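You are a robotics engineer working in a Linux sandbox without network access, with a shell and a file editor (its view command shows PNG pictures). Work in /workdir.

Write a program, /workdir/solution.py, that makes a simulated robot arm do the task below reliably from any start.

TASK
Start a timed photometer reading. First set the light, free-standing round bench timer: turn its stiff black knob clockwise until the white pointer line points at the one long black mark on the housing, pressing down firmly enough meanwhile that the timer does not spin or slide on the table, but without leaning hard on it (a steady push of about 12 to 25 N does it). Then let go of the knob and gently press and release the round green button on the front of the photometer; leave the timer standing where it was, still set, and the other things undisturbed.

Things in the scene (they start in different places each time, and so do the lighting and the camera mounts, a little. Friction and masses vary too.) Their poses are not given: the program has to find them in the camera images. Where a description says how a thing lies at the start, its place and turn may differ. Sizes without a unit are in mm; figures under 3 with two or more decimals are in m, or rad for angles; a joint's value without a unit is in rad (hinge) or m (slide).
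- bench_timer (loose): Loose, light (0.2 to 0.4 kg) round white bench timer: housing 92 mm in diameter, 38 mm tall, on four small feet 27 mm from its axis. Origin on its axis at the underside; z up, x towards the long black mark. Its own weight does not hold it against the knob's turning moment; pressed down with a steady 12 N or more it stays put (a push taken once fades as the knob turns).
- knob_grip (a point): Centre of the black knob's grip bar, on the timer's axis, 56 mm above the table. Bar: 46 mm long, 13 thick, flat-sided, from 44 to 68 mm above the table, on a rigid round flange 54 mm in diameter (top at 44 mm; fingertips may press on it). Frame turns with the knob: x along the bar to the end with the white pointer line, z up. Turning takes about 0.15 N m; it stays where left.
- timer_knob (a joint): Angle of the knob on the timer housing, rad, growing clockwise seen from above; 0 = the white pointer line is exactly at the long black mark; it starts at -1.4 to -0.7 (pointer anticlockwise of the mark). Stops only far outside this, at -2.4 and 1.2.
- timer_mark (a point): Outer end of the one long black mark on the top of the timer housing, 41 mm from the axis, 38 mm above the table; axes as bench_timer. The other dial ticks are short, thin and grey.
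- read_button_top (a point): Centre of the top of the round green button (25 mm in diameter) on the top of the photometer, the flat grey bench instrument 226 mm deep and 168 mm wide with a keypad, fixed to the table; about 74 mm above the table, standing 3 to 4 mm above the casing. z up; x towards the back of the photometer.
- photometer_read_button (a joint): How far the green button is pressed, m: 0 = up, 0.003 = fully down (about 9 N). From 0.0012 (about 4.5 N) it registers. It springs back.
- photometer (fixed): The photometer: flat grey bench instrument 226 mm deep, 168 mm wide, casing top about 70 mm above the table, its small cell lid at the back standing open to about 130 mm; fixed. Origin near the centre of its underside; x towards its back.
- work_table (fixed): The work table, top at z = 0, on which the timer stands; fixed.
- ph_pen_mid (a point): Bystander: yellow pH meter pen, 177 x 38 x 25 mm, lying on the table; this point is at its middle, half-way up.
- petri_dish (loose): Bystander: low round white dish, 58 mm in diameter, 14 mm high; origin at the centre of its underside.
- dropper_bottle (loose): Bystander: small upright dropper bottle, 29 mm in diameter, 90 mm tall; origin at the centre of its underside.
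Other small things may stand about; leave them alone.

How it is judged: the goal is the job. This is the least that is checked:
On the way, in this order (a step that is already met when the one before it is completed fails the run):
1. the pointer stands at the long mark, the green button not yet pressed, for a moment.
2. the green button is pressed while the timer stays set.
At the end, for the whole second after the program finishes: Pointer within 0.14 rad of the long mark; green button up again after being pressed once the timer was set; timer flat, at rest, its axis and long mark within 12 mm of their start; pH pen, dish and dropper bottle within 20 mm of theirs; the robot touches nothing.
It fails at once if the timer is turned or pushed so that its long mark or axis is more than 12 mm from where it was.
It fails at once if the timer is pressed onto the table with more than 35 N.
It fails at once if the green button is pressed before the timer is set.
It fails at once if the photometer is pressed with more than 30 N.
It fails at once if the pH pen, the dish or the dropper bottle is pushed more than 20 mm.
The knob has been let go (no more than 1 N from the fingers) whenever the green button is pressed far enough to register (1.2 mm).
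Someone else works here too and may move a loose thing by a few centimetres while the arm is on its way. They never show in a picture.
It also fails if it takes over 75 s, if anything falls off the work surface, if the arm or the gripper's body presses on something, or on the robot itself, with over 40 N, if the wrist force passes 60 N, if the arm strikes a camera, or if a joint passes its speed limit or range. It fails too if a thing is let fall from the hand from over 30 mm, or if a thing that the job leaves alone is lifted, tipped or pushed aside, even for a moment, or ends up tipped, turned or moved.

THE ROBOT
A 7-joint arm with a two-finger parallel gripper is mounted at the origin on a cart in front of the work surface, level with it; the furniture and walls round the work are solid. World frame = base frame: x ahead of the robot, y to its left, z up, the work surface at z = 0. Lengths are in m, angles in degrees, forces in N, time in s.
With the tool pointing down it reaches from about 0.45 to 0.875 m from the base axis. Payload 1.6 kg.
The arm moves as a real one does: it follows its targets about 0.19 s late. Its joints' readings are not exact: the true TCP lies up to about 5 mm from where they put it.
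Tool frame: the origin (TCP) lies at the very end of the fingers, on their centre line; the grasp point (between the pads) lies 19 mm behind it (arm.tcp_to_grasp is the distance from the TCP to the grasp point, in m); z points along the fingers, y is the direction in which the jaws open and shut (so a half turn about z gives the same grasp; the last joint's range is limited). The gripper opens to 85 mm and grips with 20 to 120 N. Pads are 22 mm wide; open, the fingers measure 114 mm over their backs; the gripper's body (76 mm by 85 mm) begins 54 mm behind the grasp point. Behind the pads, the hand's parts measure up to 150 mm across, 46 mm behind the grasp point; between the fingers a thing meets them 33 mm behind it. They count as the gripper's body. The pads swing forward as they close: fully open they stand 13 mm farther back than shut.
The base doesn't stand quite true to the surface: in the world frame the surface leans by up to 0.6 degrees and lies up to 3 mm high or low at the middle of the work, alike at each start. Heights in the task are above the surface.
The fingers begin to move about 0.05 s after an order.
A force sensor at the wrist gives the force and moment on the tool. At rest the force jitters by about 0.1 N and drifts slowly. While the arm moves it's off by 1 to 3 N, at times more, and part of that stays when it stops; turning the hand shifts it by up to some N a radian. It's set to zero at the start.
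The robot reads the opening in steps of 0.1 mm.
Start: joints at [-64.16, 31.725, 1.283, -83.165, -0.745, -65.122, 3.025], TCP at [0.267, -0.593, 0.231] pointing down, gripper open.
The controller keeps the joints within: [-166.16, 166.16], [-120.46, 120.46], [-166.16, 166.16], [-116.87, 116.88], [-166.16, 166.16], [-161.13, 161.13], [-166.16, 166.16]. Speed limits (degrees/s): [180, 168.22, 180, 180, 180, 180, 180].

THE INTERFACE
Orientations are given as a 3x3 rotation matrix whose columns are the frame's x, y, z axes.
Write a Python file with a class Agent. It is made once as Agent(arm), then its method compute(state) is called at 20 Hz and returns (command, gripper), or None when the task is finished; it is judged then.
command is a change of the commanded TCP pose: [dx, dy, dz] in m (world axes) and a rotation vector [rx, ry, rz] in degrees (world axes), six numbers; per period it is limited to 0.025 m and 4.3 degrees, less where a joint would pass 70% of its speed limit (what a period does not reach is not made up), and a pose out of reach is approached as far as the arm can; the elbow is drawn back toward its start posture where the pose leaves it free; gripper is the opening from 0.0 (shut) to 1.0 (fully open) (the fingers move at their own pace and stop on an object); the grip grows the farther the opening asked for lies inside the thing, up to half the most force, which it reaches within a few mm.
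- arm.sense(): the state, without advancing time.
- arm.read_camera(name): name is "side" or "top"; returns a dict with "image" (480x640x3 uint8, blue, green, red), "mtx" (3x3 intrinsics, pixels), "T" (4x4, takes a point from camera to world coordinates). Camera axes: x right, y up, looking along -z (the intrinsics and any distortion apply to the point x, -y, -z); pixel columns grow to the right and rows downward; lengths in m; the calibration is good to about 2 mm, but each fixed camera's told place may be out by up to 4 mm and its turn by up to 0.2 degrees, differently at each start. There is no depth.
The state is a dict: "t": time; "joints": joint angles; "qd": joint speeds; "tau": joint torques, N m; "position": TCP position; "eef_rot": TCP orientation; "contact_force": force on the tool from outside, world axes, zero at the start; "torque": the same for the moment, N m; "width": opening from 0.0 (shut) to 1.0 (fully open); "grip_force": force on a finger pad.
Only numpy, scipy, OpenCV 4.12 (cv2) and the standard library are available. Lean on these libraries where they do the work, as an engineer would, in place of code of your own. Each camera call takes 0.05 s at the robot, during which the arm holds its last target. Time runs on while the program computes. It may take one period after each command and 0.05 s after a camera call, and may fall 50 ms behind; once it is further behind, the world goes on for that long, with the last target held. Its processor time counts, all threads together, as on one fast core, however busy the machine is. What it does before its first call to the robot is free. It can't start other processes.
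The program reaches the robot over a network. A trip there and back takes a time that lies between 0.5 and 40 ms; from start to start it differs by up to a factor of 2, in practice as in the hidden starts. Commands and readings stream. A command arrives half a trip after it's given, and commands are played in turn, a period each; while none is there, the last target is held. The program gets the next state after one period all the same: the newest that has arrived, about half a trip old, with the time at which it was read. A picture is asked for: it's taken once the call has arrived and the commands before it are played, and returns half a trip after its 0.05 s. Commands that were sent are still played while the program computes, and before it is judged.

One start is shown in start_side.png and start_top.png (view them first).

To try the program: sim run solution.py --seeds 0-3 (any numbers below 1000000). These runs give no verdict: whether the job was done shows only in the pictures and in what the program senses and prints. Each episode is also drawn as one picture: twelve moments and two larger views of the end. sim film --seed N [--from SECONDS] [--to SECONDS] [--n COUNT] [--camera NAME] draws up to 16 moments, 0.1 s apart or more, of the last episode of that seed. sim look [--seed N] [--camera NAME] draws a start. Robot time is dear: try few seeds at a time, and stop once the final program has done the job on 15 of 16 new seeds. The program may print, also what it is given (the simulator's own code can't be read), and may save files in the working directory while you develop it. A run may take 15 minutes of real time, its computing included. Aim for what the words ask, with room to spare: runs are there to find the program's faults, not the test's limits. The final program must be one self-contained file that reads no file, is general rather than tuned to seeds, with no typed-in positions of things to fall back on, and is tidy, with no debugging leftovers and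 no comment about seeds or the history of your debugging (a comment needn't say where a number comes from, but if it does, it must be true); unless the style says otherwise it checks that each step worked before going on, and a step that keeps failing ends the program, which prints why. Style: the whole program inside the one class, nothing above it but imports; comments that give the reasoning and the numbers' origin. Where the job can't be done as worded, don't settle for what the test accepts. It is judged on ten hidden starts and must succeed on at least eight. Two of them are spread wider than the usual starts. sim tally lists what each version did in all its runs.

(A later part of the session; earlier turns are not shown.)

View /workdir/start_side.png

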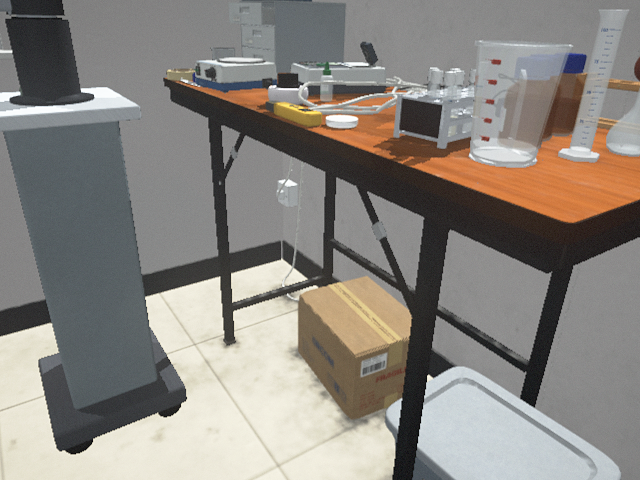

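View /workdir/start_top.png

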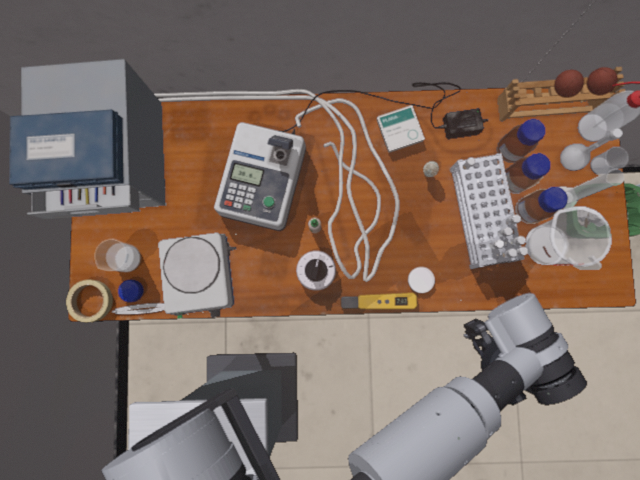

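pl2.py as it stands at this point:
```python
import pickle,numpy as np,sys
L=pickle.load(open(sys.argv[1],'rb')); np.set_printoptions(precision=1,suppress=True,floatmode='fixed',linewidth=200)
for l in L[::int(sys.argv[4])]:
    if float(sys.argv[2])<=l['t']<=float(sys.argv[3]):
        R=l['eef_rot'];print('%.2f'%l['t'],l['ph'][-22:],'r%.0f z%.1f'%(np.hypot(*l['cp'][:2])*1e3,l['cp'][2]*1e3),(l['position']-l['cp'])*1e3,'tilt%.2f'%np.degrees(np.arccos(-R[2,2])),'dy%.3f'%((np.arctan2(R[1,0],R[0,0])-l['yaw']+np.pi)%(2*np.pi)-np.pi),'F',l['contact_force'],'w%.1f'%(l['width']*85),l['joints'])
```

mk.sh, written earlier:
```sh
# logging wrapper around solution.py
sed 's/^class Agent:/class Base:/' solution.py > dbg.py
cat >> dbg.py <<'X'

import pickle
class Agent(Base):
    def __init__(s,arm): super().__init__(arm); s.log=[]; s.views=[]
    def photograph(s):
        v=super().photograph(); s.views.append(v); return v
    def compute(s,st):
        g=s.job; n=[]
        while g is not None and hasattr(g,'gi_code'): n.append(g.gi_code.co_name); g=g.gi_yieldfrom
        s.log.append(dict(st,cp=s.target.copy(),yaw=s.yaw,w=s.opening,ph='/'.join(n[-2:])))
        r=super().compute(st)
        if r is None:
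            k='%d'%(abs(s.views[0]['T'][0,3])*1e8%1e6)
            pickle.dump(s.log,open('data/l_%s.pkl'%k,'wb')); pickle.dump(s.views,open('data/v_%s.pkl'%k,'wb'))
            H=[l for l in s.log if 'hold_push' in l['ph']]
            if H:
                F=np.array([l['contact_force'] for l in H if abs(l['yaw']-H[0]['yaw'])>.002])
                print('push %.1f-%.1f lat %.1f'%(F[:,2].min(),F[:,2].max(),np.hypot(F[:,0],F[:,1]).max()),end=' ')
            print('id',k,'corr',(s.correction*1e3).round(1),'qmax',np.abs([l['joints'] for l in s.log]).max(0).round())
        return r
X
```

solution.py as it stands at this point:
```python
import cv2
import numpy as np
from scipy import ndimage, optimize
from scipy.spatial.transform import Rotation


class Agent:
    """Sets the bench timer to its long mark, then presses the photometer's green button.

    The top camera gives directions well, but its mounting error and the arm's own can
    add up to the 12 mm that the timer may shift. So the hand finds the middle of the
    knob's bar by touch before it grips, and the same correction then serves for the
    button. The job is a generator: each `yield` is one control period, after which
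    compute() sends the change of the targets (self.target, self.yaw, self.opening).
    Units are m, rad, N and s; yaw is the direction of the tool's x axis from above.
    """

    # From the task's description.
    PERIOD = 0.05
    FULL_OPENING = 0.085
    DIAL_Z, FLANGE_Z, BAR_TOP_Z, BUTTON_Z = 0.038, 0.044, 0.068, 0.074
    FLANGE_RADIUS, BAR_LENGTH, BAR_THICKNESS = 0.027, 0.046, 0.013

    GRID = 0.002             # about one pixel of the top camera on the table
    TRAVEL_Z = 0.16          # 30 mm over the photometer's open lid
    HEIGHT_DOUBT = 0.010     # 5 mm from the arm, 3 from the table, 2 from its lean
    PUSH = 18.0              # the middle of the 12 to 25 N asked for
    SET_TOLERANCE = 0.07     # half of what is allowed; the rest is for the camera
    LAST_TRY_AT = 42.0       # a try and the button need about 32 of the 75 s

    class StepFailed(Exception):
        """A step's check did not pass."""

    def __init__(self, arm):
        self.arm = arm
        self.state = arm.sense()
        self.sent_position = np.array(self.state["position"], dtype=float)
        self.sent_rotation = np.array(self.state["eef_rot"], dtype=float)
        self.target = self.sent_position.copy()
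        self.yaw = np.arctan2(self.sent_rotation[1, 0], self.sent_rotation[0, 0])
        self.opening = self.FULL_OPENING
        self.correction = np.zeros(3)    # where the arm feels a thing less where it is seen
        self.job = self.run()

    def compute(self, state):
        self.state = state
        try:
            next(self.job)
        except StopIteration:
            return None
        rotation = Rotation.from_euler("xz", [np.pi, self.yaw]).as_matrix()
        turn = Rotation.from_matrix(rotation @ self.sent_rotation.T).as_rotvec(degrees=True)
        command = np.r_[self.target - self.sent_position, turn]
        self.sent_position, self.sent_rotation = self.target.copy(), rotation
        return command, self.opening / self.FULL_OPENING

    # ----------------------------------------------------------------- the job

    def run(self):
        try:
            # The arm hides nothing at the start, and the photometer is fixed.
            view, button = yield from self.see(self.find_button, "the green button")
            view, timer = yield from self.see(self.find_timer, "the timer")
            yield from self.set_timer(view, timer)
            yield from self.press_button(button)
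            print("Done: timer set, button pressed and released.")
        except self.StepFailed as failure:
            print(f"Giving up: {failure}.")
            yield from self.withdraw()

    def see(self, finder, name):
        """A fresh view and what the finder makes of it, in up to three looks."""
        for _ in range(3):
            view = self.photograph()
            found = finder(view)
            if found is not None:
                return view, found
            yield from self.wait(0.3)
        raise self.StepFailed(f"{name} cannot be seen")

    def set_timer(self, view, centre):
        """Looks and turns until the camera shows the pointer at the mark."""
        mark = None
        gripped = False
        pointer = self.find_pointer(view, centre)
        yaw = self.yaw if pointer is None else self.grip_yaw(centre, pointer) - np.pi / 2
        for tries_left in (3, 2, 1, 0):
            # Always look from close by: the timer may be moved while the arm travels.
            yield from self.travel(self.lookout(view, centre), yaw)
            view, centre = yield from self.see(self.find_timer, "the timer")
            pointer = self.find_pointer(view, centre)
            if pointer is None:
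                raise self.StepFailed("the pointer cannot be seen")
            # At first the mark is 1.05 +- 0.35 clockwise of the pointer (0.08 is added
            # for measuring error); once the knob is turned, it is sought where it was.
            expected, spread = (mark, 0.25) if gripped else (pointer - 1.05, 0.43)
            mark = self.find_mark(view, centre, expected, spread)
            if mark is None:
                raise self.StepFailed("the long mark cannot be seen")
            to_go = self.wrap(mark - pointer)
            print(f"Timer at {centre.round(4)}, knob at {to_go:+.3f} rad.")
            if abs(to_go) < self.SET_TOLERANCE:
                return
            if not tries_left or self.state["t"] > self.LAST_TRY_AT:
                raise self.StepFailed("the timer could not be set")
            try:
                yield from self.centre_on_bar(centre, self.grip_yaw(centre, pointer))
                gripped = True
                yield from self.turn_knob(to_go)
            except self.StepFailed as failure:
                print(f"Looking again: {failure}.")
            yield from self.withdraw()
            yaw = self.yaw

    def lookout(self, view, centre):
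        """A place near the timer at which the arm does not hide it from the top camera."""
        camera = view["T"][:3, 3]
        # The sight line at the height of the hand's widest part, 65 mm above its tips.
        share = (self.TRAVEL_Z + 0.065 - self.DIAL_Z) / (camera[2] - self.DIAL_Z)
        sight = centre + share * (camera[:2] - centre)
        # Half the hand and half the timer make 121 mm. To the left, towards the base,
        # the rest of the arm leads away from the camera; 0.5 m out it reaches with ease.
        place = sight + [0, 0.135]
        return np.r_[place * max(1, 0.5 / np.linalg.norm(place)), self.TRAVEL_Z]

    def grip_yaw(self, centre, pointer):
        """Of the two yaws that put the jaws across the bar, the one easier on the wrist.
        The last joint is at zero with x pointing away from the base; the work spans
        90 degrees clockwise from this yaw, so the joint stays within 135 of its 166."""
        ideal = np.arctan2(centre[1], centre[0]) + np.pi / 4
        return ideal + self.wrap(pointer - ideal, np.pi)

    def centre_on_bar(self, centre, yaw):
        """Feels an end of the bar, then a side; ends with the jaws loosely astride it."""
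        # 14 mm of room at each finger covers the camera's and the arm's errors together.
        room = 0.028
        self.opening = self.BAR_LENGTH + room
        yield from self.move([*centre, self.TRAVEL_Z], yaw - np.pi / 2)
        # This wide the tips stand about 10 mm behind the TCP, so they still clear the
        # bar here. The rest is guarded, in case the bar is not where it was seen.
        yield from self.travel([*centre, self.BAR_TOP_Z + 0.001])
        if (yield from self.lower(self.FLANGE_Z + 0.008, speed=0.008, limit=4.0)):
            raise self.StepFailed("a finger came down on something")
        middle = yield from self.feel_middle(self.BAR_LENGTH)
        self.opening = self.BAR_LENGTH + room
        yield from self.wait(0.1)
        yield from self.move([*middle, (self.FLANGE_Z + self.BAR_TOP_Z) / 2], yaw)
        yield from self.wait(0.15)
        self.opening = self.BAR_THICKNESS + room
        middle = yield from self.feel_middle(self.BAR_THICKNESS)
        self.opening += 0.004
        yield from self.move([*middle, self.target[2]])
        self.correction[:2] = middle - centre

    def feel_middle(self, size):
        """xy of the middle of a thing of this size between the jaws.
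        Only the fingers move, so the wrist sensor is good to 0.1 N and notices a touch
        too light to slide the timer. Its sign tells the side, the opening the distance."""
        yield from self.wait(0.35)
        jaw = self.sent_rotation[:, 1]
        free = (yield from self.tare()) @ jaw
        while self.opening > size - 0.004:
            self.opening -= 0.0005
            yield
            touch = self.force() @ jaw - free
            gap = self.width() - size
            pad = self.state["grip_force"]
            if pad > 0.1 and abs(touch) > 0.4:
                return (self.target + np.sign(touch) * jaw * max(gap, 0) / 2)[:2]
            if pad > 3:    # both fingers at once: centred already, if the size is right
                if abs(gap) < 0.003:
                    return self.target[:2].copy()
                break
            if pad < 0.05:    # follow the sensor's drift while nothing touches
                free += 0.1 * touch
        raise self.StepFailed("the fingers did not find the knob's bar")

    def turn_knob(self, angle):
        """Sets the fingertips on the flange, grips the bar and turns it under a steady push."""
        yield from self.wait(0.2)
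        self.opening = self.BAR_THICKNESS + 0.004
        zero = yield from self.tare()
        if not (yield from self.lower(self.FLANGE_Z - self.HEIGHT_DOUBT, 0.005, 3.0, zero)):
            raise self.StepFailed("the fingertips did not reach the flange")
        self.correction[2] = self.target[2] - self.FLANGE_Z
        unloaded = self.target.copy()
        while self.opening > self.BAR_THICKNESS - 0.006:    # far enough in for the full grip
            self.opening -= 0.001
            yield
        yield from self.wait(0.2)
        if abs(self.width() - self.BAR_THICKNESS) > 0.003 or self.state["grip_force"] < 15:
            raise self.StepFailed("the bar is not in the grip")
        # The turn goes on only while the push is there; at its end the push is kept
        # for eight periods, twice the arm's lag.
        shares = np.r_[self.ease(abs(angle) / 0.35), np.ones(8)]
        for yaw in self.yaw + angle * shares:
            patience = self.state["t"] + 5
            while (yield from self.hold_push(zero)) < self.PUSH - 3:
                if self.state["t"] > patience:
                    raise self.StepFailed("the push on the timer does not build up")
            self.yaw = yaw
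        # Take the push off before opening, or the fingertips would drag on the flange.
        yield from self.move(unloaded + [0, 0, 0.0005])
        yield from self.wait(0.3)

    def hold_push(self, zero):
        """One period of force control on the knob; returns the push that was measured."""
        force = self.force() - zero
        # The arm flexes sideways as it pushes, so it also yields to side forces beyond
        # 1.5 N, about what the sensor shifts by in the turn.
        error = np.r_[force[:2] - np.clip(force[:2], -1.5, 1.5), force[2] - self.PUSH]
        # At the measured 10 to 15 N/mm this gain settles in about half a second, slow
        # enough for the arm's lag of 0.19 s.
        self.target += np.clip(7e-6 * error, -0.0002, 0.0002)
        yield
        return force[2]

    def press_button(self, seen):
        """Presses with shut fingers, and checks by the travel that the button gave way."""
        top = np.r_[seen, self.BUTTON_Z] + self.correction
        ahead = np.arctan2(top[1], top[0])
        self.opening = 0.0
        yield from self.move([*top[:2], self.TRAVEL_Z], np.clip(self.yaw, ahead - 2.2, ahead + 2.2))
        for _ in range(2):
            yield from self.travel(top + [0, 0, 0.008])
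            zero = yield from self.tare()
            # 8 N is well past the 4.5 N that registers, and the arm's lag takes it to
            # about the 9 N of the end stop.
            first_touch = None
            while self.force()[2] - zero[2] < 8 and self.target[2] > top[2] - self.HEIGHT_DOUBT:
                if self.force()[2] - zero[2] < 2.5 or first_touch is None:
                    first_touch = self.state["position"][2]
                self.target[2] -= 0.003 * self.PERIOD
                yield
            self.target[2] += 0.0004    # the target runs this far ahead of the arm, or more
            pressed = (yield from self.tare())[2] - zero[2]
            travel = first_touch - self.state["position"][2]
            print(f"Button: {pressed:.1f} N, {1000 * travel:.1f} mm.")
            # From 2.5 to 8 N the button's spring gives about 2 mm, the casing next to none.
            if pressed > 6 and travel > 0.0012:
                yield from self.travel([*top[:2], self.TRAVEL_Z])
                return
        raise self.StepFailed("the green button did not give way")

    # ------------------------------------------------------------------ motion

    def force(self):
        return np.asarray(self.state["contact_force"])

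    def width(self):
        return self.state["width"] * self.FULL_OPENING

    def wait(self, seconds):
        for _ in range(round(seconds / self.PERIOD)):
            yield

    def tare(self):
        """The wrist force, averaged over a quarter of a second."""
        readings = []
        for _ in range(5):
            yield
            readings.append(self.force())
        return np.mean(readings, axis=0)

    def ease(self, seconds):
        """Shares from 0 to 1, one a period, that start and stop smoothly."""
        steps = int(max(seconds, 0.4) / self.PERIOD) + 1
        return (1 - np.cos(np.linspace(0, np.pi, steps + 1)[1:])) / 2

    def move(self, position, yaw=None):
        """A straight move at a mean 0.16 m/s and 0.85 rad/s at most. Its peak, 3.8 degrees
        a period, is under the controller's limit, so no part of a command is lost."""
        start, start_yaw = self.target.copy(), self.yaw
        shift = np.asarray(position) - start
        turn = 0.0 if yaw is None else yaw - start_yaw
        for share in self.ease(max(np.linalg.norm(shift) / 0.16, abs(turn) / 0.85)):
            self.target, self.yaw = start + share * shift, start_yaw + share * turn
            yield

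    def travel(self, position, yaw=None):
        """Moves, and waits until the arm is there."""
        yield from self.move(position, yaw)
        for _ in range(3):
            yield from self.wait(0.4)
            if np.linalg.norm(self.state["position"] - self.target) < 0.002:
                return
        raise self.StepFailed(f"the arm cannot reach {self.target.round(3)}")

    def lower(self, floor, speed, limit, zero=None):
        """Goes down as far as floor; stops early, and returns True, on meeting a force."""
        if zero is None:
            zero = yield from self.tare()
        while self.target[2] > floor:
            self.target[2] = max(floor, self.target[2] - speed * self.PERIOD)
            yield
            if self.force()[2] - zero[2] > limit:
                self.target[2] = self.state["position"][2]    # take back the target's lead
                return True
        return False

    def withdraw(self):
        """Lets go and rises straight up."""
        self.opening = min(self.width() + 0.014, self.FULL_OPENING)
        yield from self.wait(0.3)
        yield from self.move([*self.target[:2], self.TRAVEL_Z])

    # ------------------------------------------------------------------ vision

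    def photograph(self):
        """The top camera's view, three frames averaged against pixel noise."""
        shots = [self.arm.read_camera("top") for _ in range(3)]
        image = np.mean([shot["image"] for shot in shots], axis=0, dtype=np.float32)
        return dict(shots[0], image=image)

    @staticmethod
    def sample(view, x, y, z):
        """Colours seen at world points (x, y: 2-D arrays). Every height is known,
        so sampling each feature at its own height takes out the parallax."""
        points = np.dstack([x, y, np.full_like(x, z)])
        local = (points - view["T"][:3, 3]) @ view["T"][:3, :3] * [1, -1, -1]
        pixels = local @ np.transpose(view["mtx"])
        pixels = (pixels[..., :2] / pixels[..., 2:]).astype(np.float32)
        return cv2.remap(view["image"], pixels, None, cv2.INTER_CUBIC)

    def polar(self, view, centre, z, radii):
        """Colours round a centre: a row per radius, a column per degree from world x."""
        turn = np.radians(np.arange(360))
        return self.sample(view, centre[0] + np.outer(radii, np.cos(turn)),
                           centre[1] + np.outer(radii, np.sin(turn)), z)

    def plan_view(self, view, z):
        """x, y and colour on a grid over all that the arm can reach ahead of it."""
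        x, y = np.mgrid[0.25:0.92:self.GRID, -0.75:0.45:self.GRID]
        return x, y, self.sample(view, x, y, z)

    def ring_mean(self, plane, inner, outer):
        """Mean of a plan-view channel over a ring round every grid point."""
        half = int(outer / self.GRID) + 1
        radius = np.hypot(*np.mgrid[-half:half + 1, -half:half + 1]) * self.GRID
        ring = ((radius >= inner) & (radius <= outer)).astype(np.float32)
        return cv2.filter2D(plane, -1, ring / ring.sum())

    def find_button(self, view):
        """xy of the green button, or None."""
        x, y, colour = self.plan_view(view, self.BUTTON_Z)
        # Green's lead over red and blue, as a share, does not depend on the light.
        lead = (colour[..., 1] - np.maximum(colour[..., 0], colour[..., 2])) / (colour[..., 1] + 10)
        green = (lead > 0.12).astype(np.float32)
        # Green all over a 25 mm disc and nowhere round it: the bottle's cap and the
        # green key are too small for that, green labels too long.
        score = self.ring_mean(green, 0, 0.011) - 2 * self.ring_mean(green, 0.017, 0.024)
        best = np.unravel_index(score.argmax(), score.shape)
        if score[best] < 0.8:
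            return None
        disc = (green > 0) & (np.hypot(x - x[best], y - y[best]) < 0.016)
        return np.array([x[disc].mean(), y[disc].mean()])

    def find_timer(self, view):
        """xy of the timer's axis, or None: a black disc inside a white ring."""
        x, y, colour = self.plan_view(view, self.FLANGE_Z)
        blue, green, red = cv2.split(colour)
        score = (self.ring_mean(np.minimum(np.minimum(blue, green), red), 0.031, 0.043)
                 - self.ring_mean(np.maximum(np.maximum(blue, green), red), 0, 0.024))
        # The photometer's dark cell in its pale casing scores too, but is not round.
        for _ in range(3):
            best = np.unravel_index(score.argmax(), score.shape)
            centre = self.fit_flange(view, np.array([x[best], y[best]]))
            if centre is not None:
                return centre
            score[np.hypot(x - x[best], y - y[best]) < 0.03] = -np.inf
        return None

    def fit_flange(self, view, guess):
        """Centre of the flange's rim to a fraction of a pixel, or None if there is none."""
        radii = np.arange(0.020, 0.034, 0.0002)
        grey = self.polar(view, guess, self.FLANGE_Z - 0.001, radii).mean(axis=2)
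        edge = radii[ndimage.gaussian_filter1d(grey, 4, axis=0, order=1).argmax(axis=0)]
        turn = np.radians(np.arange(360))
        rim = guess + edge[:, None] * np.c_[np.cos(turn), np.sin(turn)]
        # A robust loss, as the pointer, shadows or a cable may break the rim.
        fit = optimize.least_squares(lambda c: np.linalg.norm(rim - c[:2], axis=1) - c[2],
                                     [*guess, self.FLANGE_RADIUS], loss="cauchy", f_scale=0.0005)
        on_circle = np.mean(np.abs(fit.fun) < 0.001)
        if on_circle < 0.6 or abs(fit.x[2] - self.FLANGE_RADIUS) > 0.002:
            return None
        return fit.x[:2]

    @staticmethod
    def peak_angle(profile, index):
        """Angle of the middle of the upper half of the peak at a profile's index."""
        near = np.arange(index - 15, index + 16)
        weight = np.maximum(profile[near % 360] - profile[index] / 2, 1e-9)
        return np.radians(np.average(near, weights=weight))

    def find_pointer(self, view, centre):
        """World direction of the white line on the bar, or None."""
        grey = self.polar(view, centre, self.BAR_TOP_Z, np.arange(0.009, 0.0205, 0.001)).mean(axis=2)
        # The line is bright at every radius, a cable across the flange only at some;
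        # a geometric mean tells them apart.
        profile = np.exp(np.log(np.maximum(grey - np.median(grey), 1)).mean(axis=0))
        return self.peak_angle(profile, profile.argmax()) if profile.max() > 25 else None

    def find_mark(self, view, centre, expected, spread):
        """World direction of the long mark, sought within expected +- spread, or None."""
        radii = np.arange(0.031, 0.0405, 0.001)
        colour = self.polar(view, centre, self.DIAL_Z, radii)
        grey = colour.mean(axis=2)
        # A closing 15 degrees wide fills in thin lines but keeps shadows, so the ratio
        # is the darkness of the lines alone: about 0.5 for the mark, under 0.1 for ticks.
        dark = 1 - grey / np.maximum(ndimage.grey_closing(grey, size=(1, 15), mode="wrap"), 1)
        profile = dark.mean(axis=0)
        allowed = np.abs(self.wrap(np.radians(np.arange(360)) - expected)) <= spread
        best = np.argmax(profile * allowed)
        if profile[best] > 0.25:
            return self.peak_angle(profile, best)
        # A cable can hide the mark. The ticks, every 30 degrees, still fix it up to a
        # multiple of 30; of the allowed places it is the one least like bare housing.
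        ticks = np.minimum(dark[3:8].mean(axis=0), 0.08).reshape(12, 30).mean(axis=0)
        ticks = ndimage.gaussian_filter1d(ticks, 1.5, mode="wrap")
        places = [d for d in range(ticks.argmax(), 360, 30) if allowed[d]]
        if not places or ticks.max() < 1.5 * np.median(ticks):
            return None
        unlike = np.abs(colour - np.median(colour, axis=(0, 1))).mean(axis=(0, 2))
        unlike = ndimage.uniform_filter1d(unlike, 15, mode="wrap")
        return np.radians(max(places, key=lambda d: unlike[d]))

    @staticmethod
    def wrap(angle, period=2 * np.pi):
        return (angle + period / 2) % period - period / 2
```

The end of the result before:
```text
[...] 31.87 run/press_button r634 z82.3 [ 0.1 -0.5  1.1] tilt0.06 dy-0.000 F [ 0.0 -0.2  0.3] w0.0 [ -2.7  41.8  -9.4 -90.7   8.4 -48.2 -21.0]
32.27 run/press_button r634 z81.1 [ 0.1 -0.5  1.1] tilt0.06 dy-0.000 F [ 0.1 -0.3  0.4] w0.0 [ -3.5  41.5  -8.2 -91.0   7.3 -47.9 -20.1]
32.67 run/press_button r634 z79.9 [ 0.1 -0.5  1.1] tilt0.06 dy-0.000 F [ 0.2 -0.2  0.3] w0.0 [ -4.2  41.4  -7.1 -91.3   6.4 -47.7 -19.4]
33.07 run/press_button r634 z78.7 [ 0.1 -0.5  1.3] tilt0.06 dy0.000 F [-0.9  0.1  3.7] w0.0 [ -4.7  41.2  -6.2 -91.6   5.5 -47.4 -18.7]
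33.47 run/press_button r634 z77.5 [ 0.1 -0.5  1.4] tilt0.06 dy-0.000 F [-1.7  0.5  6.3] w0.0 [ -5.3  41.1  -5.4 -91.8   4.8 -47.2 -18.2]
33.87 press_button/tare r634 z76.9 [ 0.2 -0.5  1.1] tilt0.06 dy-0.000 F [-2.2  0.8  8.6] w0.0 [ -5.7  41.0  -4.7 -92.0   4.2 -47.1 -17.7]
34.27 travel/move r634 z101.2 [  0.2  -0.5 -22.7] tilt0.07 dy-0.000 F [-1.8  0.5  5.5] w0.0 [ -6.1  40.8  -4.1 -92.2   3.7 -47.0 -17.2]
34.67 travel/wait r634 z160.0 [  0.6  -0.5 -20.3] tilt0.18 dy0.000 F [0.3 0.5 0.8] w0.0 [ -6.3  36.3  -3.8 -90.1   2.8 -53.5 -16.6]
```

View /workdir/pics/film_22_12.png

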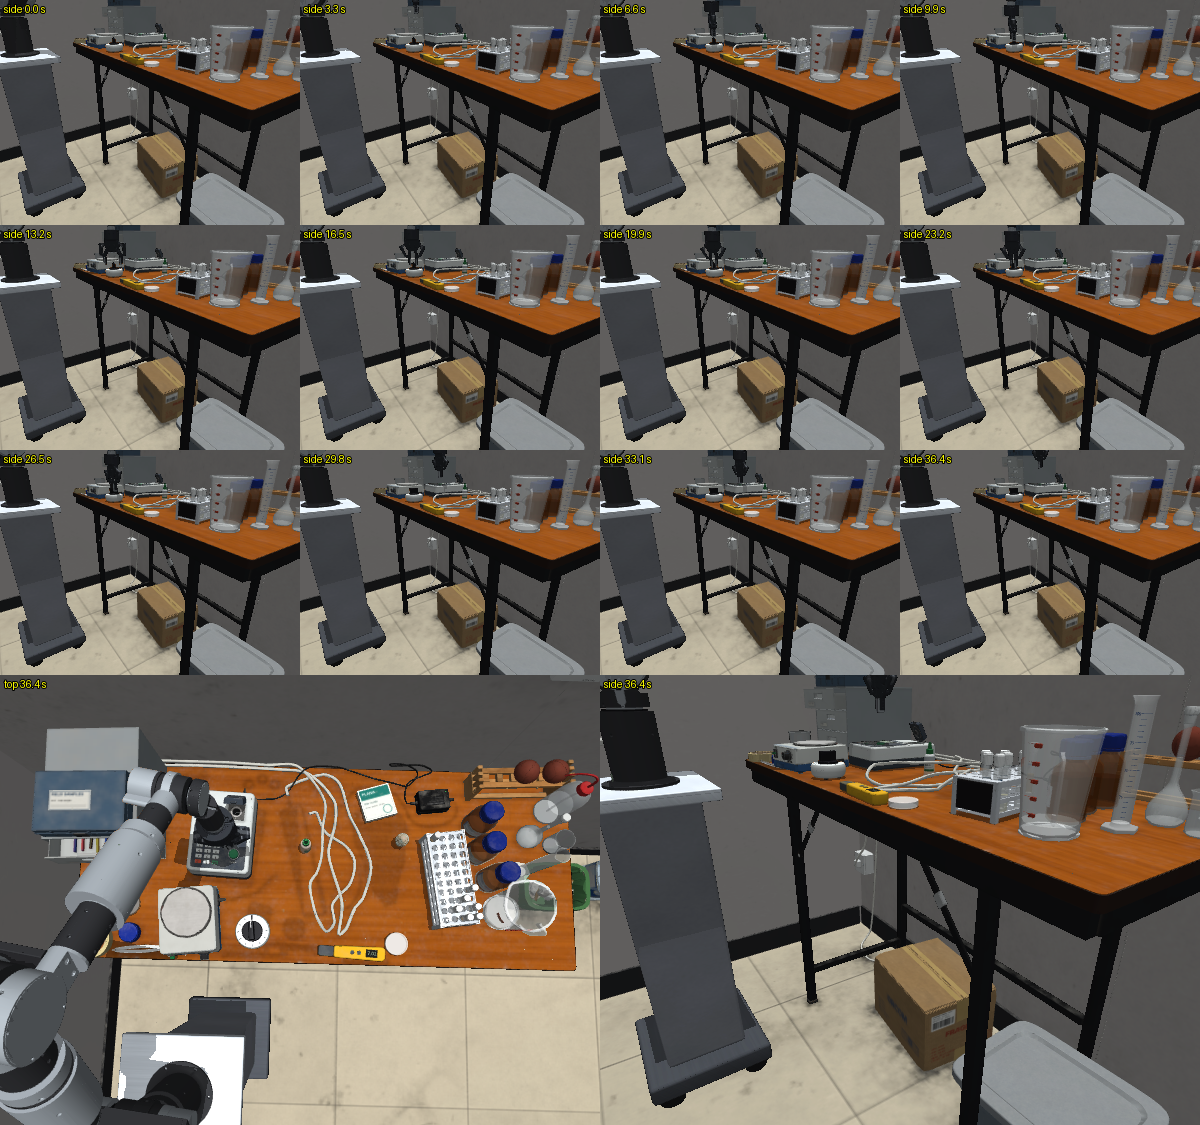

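```bash
cd /workdir; python3 - <<'E'
s=open('solution.py').read()
s=s.replace("self.HEIGHT_DOUBT, 0.005, 3.0, zero","self.HEIGHT_DOUBT, 0.004, 3.0, zero")
s=s.replace("""        # Take the push off before opening, or the fingertips would drag on the flange.
        yield from self.move(unloaded + [0, 0, 0.0005])
        yield from self.wait(0.3)
""","""        # Take most of the push off before opening, or the fingertips would drag on the
        # flange; not all of it, or the arm's lag would lift the timer.
        step = (unloaded + [0, 0, 0.0005] - self.target) / 25
        for _ in range(25):
            if self.force()[2] - zero[2] < self.PUSH / 2:
                break
            self.target += step
            yield
""")
open('solution.py','w').write(s)
m=open('mk.sh').read()
m=m.replace("print('id',k,","print('first',s.find_timer(s.views[0]).round(4),'id',k,")
open('mk.sh','w').write(m)
E
sh mk.sh
sed 's/^class Agent:/class Base:/' solution.py > reach.py; cat >> reach.py <<'E'
class Agent(Base):
    def run(s):
        u=np.array([np.cos(-1.05),np.sin(-1.05)])
        yield from s.move([*(u*.5),.16])
        for r in (.45,.44,.43,.42,.41,.40):
            yield from s.move([*(u*r),.16]);yield from s.move([*(u*r),.046]); yield from s.wait(.8)
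            print(r,((s.state['position']-s.target)*1e3).round(1),np.degrees(np.arccos(-s.state['eef_rot'][2,2])).round(2),s.state['joints'].round())
E
sim run reach.py --seeds 0; sim run dbg.py --seeds 16-21
```

```text
seed 0: ran (15.92 s)
  peaks (forces smoothed over 0.04 s; joint_speed as a share of its limit): {'wrist_N': 1.01, 'joint_speed': 0.25}
  printed:
    0.45 [ 0.2 -0.5  0.6] 0.08 [ -41.   36.  -21. -117.   24.  -32.  -13.]
    0.44 [ 0.4 -0.6  0.9] 0.12 [ -36.   38.  -28. -116.   31.  -33.  -20.]
    0.43 [ 0.4 -0.6  0.8] 0.11 [ -32.   40.  -34. -116.   39.  -35.  -27.]
    0.42 [ 0.5 -0.4  0.7] 0.1 [ -28.   43.  -40. -116.   46.  -38.  -34.]
    0.41 [ 0.5 -0.5  0.7] 0.1 [ -24.   47.  -48. -117.   54.  -42.  -41.]
    0.4 [ 0.4 -0.6  0.8] 0.13 [ -20.   53.  -57. -117.   63.  -49.  -49.]
seed 0 drawn, picture: /workdir/pics/film_23_0.png
1 run
seed 16: ran (36.99 s)
  peaks (forces smoothed over 0.04 s; joint_speed as a share of its limit): {'wrist_N': 22.94, 'joint_speed': 0.33}
  printed:
    Timer at [ 0.4471 -0.2777], knob at -0.940 rad.
    Timer at [ 0.4472 -0.2778], knob at -0.027 rad.
    Button: 8.6 N, 2.6 mm.
    Done: timer set, button pressed and released.
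    push 16.1-18.9 lat 4.8 first [ 0.4471 -0.2777] id 276972 corr [ 2.4 -0.3  4.1] qmax [ 64.  39.  17. 114.  17.  65. 113.]
seed 17: ran (36.62 s)
  peaks (forces smoothed over 0.04 s; joint_speed as a share of its limit): {'wrist_N': 23.46, 'joint_speed': 0.36}
  printed:
    Timer at [ 0.4897 -0.311 ], knob at -1.226 rad.
    Timer at [ 0.4901 -0.3112], knob at -0.023 rad.
    Button: 8.5 N, 2.5 mm.
    Done: timer set, button pressed and released.
    push 15.9-24.0 lat 3.9 first [ 0.4897 -0.311 ] id 572439 corr [ 3.8 -4.2  4.1] qmax [ 64.  42.  16. 109.  14.  65. 131.]
seed 18: ran (35.02 s)
  peaks (forces smoothed over 0.04 s; joint_speed as a share of its limit): {'wrist_N': 18.8, 'joint_speed': 0.36}
  printed:
    Timer at [ 0.4459 -0.2708], knob at -0.716 rad.
    Timer at [ 0.446  -0.2707], knob at -0.019 rad.
    Button: 8.7 N, 2.6 mm.
    Done: timer set, button pressed and released.
    push 15.9-18.8 lat 4.4 first [ 0.4459 -0.2708] id 781228 corr [-0.7 -6.2  4.1] qmax [ 64.  41.  16. 113.  14.  65. 133.]
seed 19: ran (35.95 s)
  peaks (forces smoothed over 0.04 s; joint_speed as a share of its limit): {'wrist_N': 23.45, 'joint_speed': 0.33}
  printed:
    Timer at [ 0.5119 -0.2549], knob at -1.190 rad.
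    Timer at [ 0.512  -0.2549], knob at +0.010 rad.
    Button: 8.8 N, 2.6 mm.
    Done: timer set, button pressed and released.
    push 15.7-23.7 lat 4.9 first [ 0.5119 -0.2549] id 787901 corr [-1.  -7.4  4.5] qmax [ 64.  41.  15. 109.  14.  65. 106.]
seed 20: ran (37.67 s)
  peaks (forces smoothed over 0.04 s; joint_speed as a share of its limit): {'wrist_N': 19.24, 'joint_speed': 0.37}
  printed:
    Timer at [ 0.4591 -0.176 ], knob at -1.108 rad.
    Timer at [ 0.4591 -0.1756], knob at -0.016 rad.
    Button: 8.3 N, 2.3 mm.
    Done: timer set, button pressed and released.
    push 16.2-18.9 lat 4.8 first [ 0.4589 -0.1762] id 383452 corr [1.8 1.  4.8] qmax [ 64.  44.  26. 116.  22.  65. 117.]
seed 21: ran (35.33 s)
  peaks (forces smoothed over 0.04 s; joint_speed as a share of its limit): {'wrist_N': 23.35, 'joint_speed': 0.33}
  printed:
    Timer at [ 0.4796 -0.2729], knob at -1.032 rad.
    Timer at [ 0.4797 -0.2731], knob at +0.033 rad.
    Button: 9.3 N, 2.5 mm.
    Done: timer set, button pressed and released.
    push 15.7-23.4 lat 5.6 first [ 0.4796 -0.2729] id 648448 corr [-1.9 -7.2  4.2] qmax [ 64.  40.  15. 111.  15.  65.  67.]
seed 16 drawn, picture: /workdir/pics/film_29_16.png
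seed 17 drawn, picture: /workdir/pics/film_29_17.png
seed 18 drawn, picture: /workdir/pics/film_29_18.png
seed 19 drawn, picture: /workdir/pics/film_29_19.png
seed 20 drawn, picture: /workdir/pics/film_29_20.png
seed 21 drawn, picture: /workdir/pics/film_29_21.png
6 run
```

```bash
cd /workdir; cat > dv.py <<'E'
import pickle,glob,cv2,numpy as np,os,sys
L=[]
for f in sorted(glob.glob('data/v_*'),key=os.path.getmtime)[-int(sys.argv[1]):]:
    V=pickle.load(open(f,'rb')); g=[v['image'][150:330,230:470].mean(2) for v in (V[0],V[2],V[-1])]
    im=cv2.resize(np.dstack(g).astype(np.uint8),None,fx=2,fy=2); cv2.putText(im,f[7:-4],(5,20),0,.6,(0,255,255),2); L.append(im)
while len(L)%4: L.append(L[0]*0)
cv2.imwrite('m.png',np.vstack([np.hstack(L[i:i+4]) for i in range(0,len(L),4)]))
E
python3 dv.py 10; python3 pl2.py data/l_787901.pkl 18 27 2 | cut -c1-120
```

View /workdir/m.png

```text
18.02 turn_knob/lower r574 z50.2 [ 0.2 -0.5  1.3] tilt0.06 dy-0.000 F [-0.2 -0.0  0.1] w17.0 [ -25.4   37.5    1.4 -104.
18.12 turn_knob/lower r574 z49.8 [ 0.1 -0.5  1.3] tilt0.06 dy-0.000 F [ 0.0  0.0 -0.3] w17.0 [ -25.3   37.5    1.2 -103.
18.23 turn_knob/lower r574 z49.4 [ 0.2 -0.5  1.3] tilt0.06 dy-0.000 F [-0.0 -0.1 -0.2] w17.0 [ -25.3   37.6    1.1 -103.
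18.32 turn_knob/lower r574 z49.0 [ 0.2 -0.4  1.3] tilt0.06 dy-0.000 F [-0.1  0.1  0.1] w17.0 [ -25.2   37.6    1.0 -103.
18.43 turn_knob/lower r574 z48.6 [ 0.2 -0.4  1.3] tilt0.06 dy-0.000 F [-0.1  0.0 -0.1] w17.0 [ -25.1   37.7    0.9 -103.
18.52 turn_knob/lower r574 z48.2 [ 0.2 -0.5  1.3] tilt0.06 dy-0.000 F [-0.2  0.0 -0.1] w17.0 [ -25.0   37.7    0.8 -103.
18.62 turn_knob/lower r574 z47.8 [ 0.2 -0.4  1.3] tilt0.06 dy0.000 F [-0.1 -0.1 -0.1] w17.0 [ -24.9   37.8    0.7 -103.8
18.73 turn_knob/lower r574 z47.4 [ 0.2 -0.5  1.3] tilt0.06 dy-0.000 F [-0.2  0.2  0.0] w17.0 [ -24.9   37.9    0.6 -103.
18.82 set_timer/turn_knob r574 z48.5 [ 0.2 -0.5 -0.0] tilt0.06 dy0.000 F [-1.2  1.2  5.3] w17.0 [ -24.8   37.9    0.5 -1
18.93 set_timer/turn_knob r574 z48.5 [ 0.6  0.0 -0.0] tilt0.08 dy0.000 F [-0.2  5.1  7.5] w15.3 [ -24.7   37.9    0.4 -1
19.02 set_timer/turn_knob r574 z48.5 [ 0.5 -0.2  0.1] tilt0.09 dy0.000 F [-0.8 -0.3  1.3] w13.4 [ -24.6   37.9    0.3 -1
19.12 set_timer/turn_knob r574 z48.5 [ 0.4 -0.5  0.3] tilt0.10 dy-0.000 F [-1.0  0.5  2.2] w12.1 [ -24.6   37.9    0.2 -
19.23 set_timer/turn_knob r574 z48.5 [ 0.4 -0.5  0.3] tilt0.11 dy-0.000 F [-0.5  0.6  0.7] w11.8 [ -24.5   37.9    0.1 -
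19.32 turn_knob/wait r574 z48.5 [ 0.4 -0.5  0.3] tilt0.10 dy-0.000 F [-0.4  0.6  0.7] w11.8 [ -24.5   37.9    0.0 -103.7
19.43 turn_knob/wait r574 z48.5 [ 0.3 -0.5  0.3] tilt0.09 dy-0.000 F [-0.3  0.6  0.4] w11.8 [ -24.4   38.0   -0.0 -103.6
19.52 turn_knob/hold_push r574 z48.4 [ 0.3 -0.5  0.5] tilt0.08 dy-0.000 F [-0.1  0.6  0.1] w11.8 [ -24.4   38.0   -0.1 -
19.62 turn_knob/hold_push r574 z48.2 [ 0.3 -0.5  0.7] tilt0.08 dy0.000 F [0.0 0.5 0.1] w11.8 [ -24.3   38.0   -0.2 -103.
19.73 turn_knob/hold_push r574 z47.9 [ 0.3 -0.5  0.9] tilt0.08 dy-0.000 F [-0.0  0.6  1.4] w11.8 [ -24.3   38.0   -0.3 -
19.82 turn_knob/hold_push r574 z47.7 [ 0.3 -0.5  1.1] tilt0.08 dy-0.000 F [-0.6  0.9  4.0] w11.8 [ -24.2   38.0   -0.3 -
19.93 turn_knob/hold_push r574 z47.5 [ 0.3 -0.6  1.3] tilt0.08 dy-0.000 F [-0.9  1.4  7.0] w11.8 [ -24.2   38.0   -0.4 -
20.02 turn_knob/hold_push r574 z47.4 [ 0.4 -0.5  1.4] tilt0.08 dy-0.000 F [-1.4  1.9  8.6] w11.8 [ -24.1   38.1   -0.5 -
20.12 turn_knob/hold_push r574 z47.2 [ 0.4 -0.6  1.5] tilt0.08 dy-0.000 F [-1.6  2.1 10.3] w11.8 [ -24.1   38.1   -0.5 -
20.23 turn_knob/hold_push r574 z47.1 [ 0.4 -0.6  1.6] tilt0.07 dy-0.000 F [-2.0  2.3 11.7] w11.8 [ -24.0   38.1   -0.6 -
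20.32 turn_knob/hold_push r574 z47.1 [ 0.4 -0.6  1.7] tilt0.08 dy-0.000 F [-2.3  2.6 12.6] w11.8 [ -24.0   38.1   -0.7 -
20.43 turn_knob/hold_push r574 z47.0 [ 0.4 -0.6  1.7] tilt0.08 dy-0.000 F [-2.4  2.8 13.5] w11.8 [ -23.9   38.1   -0.7 -
20.52 turn_knob/hold_push r574 z46.9 [ 0.4 -0.6  1.8] tilt0.08 dy-0.000 F [-2.4  2.9 14.2] w11.8 [ -23.9   38.1   -0.8 -
20.62 turn_knob/hold_push r574 z46.9 [ 0.4 -0.6  1.8] tilt0.08 dy0.000 F [-2.6  3.0 14.9] w11.8 [ -23.9   38.1   -0.8 -1
20.73 turn_knob/hold_push r574 z46.8 [ 0.5 -0.7  1.9] tilt0.08 dy0.000 F [-2.7  3.0 15.2] w11.8 [ -23.8   38.1   -0.9 -1
20.82 turn_knob/hold_push r574 z46.8 [ 0.5 -0.7  1.9] tilt0.08 dy0.002 F [-2.6  3.0 15.7] w11.8 [ -23.8   38.2   -0.9 -1
20.93 turn_knob/hold_push r574 z46.8 [ 0.5 -0.7  1.9] tilt0.09 dy0.009 F [-2.7  3.1 15.9] w11.8 [ -23.8   38.2   -1.0 -1
21.02 turn_knob/hold_push r574 z46.7 [ 0.5 -0.7  1.9] tilt0.09 dy0.020 F [-2.9  3.1 16.2] w11.8 [ -23.7   38.2   -1.1 -1
21.12 turn_knob/hold_push r574 z46.7 [ 0.5 -0.7  2.0] tilt0.09 dy0.030 F [-2.7  3.0 16.5] w11.8 [ -23.6   38.2   -1.2 -1
21.23 turn_knob/hold_push r574 z46.7 [ 0.5 -0.7  2.0] tilt0.09 dy0.040 F [-2.9  3.1 16.6] w11.8 [ -23.4   38.2   -1.4 -1
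21.32 turn_knob/hold_push r574 z46.7 [ 0.6 -0.8  2.0] tilt0.10 dy0.050 F [-2.7  2.9 16.5] w11.8 [ -23.3   38.3   -1.7 -1
21.43 turn_knob/hold_push r574 z46.7 [ 0.6 -0.8  2.0] tilt0.10 dy0.059 F [-2.7  2.9 16.9] w11.8 [ -23.0   38.4   -2.0 -1
21.52 turn_knob/hold_push r574 z46.6 [ 0.6 -0.8  2.1] tilt0.10 dy0.069 F [-3.0  3.0 16.9] w11.8 [ -22.8   38.4   -2.4 -1
21.62 turn_knob/hold_push r574 z46.6 [ 0.7 -0.8  2.1] tilt0.11 dy0.077 F [-2.5  2.8 17.3] w11.8 [ -22.5   38.5   -2.8 -1
21.73 turn_knob/hold_push r574 z46.6 [ 0.7 -0.8  2.1] tilt0.11 dy0.085 F [-2.6  2.8 17.2] w11.8 [ -22.1   38.6   -3.3 -1
21.82 turn_knob/hold_push r574 z46.6 [ 0.7 -0.8  2.1] tilt0.11 dy0.092 F [-2.6  3.0 17.4] w11.8 [ -21.8   38.8   -3.8 -1
21.93 turn_knob/hold_push r574 z46.6 [ 0.7 -0.8  2.1] tilt0.11 dy0.099 F [-2.3  2.7 17.8] w11.8 [ -21.4   38.9   -4.4 -1
22.02 turn_knob/hold_push r574 z46.6 [ 0.7 -0.8  2.1] tilt0.12 dy0.104 F [-2.8  3.1 18.2] w11.8 [ -21.0   39.0   -5.0 -1
22.12 turn_knob/hold_push r574 z46.6 [ 0.8 -0.8  2.2] tilt0.12 dy0.109 F [-2.4  3.2 17.4] w11.8 [ -20.5   39.1   -5.6 -1
22.23 turn_knob/hold_push r574 z46.6 [ 0.8 -0.8  2.2] tilt0.12 dy0.113 F [-2.4  3.2 17.7] w11.8 [ -20.1   39.3   -6.2 -1
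22.32 turn_knob/hold_push r574 z46.6 [ 0.8 -0.8  2.2] tilt0.12 dy0.116 F [-2.1  3.1 17.8] w11.8 [ -19.7   39.4   -6.9 -1
22.43 turn_knob/hold_push r574 z46.6 [ 0.9 -0.8  2.2] tilt0.13 dy0.118 F [-2.4  2.7 18.1] w11.8 [ -19.2   39.6   -7.5 -1
22.52 turn_knob/hold_push r574 z46.6 [ 0.9 -0.8  2.2] tilt0.13 dy0.119 F [-2.2  3.2 17.8] w11.8 [ -18.8   39.8   -8.1 -1
22.62 turn_knob/hold_push r574 z46.6 [ 1.0 -0.8  2.2] tilt0.13 dy0.120 F [-2.0  3.4 18.3] w11.8 [ -18.4   39.9   -8.8 -1
22.73 turn_knob/hold_push r574 z46.6 [ 1.0 -0.8  2.2] tilt0.13 dy0.119 F [-1.8  2.9 17.8] w11.8 [ -18.0   40.1   -9.4 -1
22.82 turn_knob/hold_push r574 z46.6 [ 1.0 -0.8  2.2] tilt0.13 dy0.117 F [-2.0  3.3 17.9] w11.8 [ -17.6   40.2   -9.9 -1
22.93 turn_knob/hold_push r574 z46.6 [ 1.0 -0.8  2.2] tilt0.13 dy0.114 F [-1.8  3.1 18.2] w11.8 [ -17.2   40.4  -10.5 -1
23.02 turn_knob/hold_push r574 z46.6 [ 1.1 -0.8  2.3] tilt0.14 dy0.111 F [-1.7  3.0 18.1] w11.8 [ -16.9   40.5  -11.0 -1
23.12 turn_knob/hold_push r574 z46.6 [ 1.1 -0.9  2.3] tilt0.14 dy0.106 F [-1.6  3.3 18.1] w11.8 [ -16.6   40.7  -11.5 -1
23.23 turn_knob/hold_push r574 z46.6 [ 1.1 -0.9  2.2] tilt0.14 dy0.101 F [-1.4  2.9 17.9] w11.8 [ -16.3   40.8  -11.9 -1
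23.32 turn_knob/hold_push r574 z46.6 [ 1.1 -0.9  2.3] tilt0.14 dy0.094 F [-1.5  3.2 18.3] w11.8 [ -16.0   40.9  -12.3 -1
23.43 turn_knob/hold_push r574 z46.6 [ 1.1 -0.9  2.3] tilt0.14 dy0.087 F [-1.3  3.2 18.1] w11.8 [ -15.8   41.0  -12.6 -1
23.52 turn_knob/hold_push r574 z46.6 [ 1.2 -0.9  2.3] tilt0.15 dy0.080 F [-1.5  2.7 17.6] w11.8 [ -15.7   41.1  -12.8 -1
23.62 turn_knob/hold_push r574 z46.6 [ 1.2 -0.9  2.3] tilt0.15 dy0.071 F [-1.4  2.7 17.5] w11.8 [ -15.5   41.1  -13.0 -1
23.73 turn_knob/hold_push r574 z46.6 [ 1.2 -0.9  2.3] tilt0.15 dy0.062 F [-1.4  2.8 17.8] w11.8 [ -15.4   41.2  -13.2 -1
23.82 turn_knob/hold_push r574 z46.6 [ 1.2 -0.9  2.3] tilt0.15 dy0.053 F [-1.7  2.6 17.8] w11.8 [ -15.4   41.2  -13.2 -1
23.93 turn_knob/hold_push r574 z46.6 [ 1.2 -0.9  2.3] tilt0.15 dy0.043 F [-1.3  2.6 17.7] w11.8 [ -15.4   41.2  -13.2 -1
24.02 turn_knob/hold_push r574 z46.6 [ 1.2 -0.9  2.3] tilt0.15 dy0.032 F [-1.2  2.9 17.5] w11.8 [ -15.4   41.2  -13.2 -1
24.12 turn_knob/hold_push r574 z46.6 [ 1.2 -0.9  2.3] tilt0.15 dy0.020 F [-1.9  2.0 19.5] w11.8 [ -15.4   41.2  -13.2 -1
24.23 turn_knob/hold_push r574 z46.7 [ 1.3 -0.9  2.2] tilt0.14 dy0.011 F [-4.1  2.8 22.7] w11.8 [ -15.5   41.2  -13.1 -1
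24.32 turn_knob/hold_push r574 z46.7 [ 1.3 -0.9  2.1] tilt0.13 dy0.005 F [-3.0  1.7 21.0] w11.8 [ -15.6   41.1  -12.8 -1
24.43 turn_knob/hold_push r574 z46.8 [ 1.4 -0.9  2.1] tilt0.12 dy0.003 F [-3.0  1.5 20.5] w11.8 [ -15.8   41.0  -12.6 -1
24.52 turn_knob/hold_push r574 z46.8 [ 1.4 -0.9  2.1] tilt0.12 dy0.002 F [-2.8  1.5 19.8] w11.8 [ -16.0   40.9  -12.3 -1
24.62 set_timer/turn_knob r574 z47.0 [ 1.3 -0.9  1.9] tilt0.12 dy0.001 F [-2.7  1.3 19.5] w11.8 [ -16.2   40.8  -12.0 -1
24.73 set_timer/turn_knob r574 z47.2 [ 1.3 -0.8  1.7] tilt0.12 dy0.001 F [-2.5  1.2 18.5] w11.8 [ -16.4   40.8  -11.7 -1
24.82 set_timer/turn_knob r574 z47.3 [ 1.2 -0.8  1.5] tilt0.12 dy0.001 F [-2.2  1.1 17.2] w11.8 [ -16.5   40.7  -11.4 -1
24.93 set_timer/turn_knob r574 z47.5 [ 1.2 -0.7  1.4] tilt0.12 dy0.001 F [-2.1  1.0 15.9] w11.8 [ -16.7   40.6  -11.2 -1
25.02 set_timer/turn_knob r574 z47.7 [ 1.2 -0.7  1.2] tilt0.11 dy0.001 F [-2.0  0.8 14.6] w11.8 [ -16.9   40.5  -10.9 -1
25.12 set_timer/turn_knob r574 z47.9 [ 1.1 -0.6  1.0] tilt0.11 dy0.001 F [-1.7  0.7 13.1] w11.8 [ -17.0   40.5  -10.7 -1
25.23 set_timer/turn_knob r574 z48.0 [ 1.1 -0.5  0.9] tilt0.10 dy0.001 F [-1.5  0.5 11.9] w11.8 [ -17.2   40.4  -10.4 -1
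25.32 set_timer/turn_knob r574 z48.2 [ 1.1 -0.5  0.7] tilt0.10 dy0.001 F [-1.1  0.4 10.3] w11.8 [ -17.3   40.4  -10.2 -1
25.43 set_timer/turn_knob r574 z48.4 [ 1.0 -0.4  0.6] tilt0.10 dy0.001 F [-0.9  0.3  8.9] w11.8 [ -17.5   40.3  -10.0 -1
25.52 withdraw/wait r574 z48.4 [ 1.0 -0.3  0.5] tilt0.09 dy0.000 F [0.2 0.3 1.1] w13.1 [ -17.6   40.2   -9.8 -100.9    9
25.62 withdraw/wait r574 z48.4 [ 0.1 -0.1  0.0] tilt0.15 dy0.000 F [-2.1  0.1  3.6] w25.5 [ -17.8   40.2   -9.6 -101.0  
25.73 withdraw/wait r574 z48.4 [-0.1 -0.1 -0.0] tilt0.15 dy0.000 F [-2.2  0.1  4.2] w25.8 [ -18.0   40.1   -9.3 -101.1  
25.82 withdraw/move r574 z53.9 [-0.0 -0.1 -5.5] tilt0.11 dy0.000 F [-1.7  0.0  2.3] w25.8 [ -18.1   40.1   -9.1 -101.2  
25.93 withdraw/move r574 z69.4 [  0.7  -0.2 -20.1] tilt0.06 dy0.000 F [ 0.3 -0.0 -0.7] w25.8 [ -18.3   39.9   -8.9 -101.
26.02 withdraw/move r574 z91.8 [ -0.7   0.3 -37.0] tilt0.17 dy0.000 F [ 0.1  0.1 -0.9] w25.8 [ -18.3   39.4   -8.8 -101.
26.12 withdraw/move r574 z116.6 [ -0.8   0.5 -47.8] tilt0.22 dy0.000 F [-0.4  0.6 -1.1] w25.8 [ -18.3   38.1   -8.8 -100
26.23 withdraw/move r574 z139.0 [  0.1  -0.1 -49.4] tilt0.09 dy-0.000 F [ 0.6 -0.3 -0.4] w25.8 [ -18.3   36.4   -8.8 -10
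26.32 withdraw/move r574 z154.5 [  0.4  -0.8 -41.4] tilt0.06 dy-0.001 F [-0.1  0.5  0.1] w25.8 [-18.3  34.5  -8.9 -99.5 
26.43 withdraw/move r574 z160.0 [  0.8  -1.0 -25.3] tilt0.19 dy-0.001 F [0.2 0.2 0.1] w25.8 [-18.2  32.7  -9.0 -98.7   6
26.52 travel/move r572 z160.0 [ 1.5 -5.5 -9.4] tilt0.30 dy-0.001 F [ 0.3 -0.4  1.0] w25.8 [-18.2  31.5  -9.0 -98.1   6.1
26.62 travel/move r565 z160.0 [  2.9 -16.8  -2.3] tilt0.26 dy-0.003 F [-0.4 -0.5  0.2] w25.8 [-18.2  30.9  -8.9 -97.9   
26.73 travel/move r554 z160.0 [  5.5 -30.1  -0.8] tilt0.15 dy-0.003 F [ 1.0 -1.0  0.5] w25.8 [-17.9  30.6  -8.8 -98.2   
26.82 travel/move r542 z160.0 [  6.6 -40.2  -1.1] tilt0.15 dy-0.003 F [ 0.5 -0.3 -0.1] w25.8 [-16.9  30.0  -8.7 -99.2   
26.93 travel/move r529 z160.0 [  8.1 -46.5  -0.7] tilt0.14 dy-0.002 F [ 0.3 -0.3  0.0] w25.8 [ -15.4   29.1   -8.6 -100.
```

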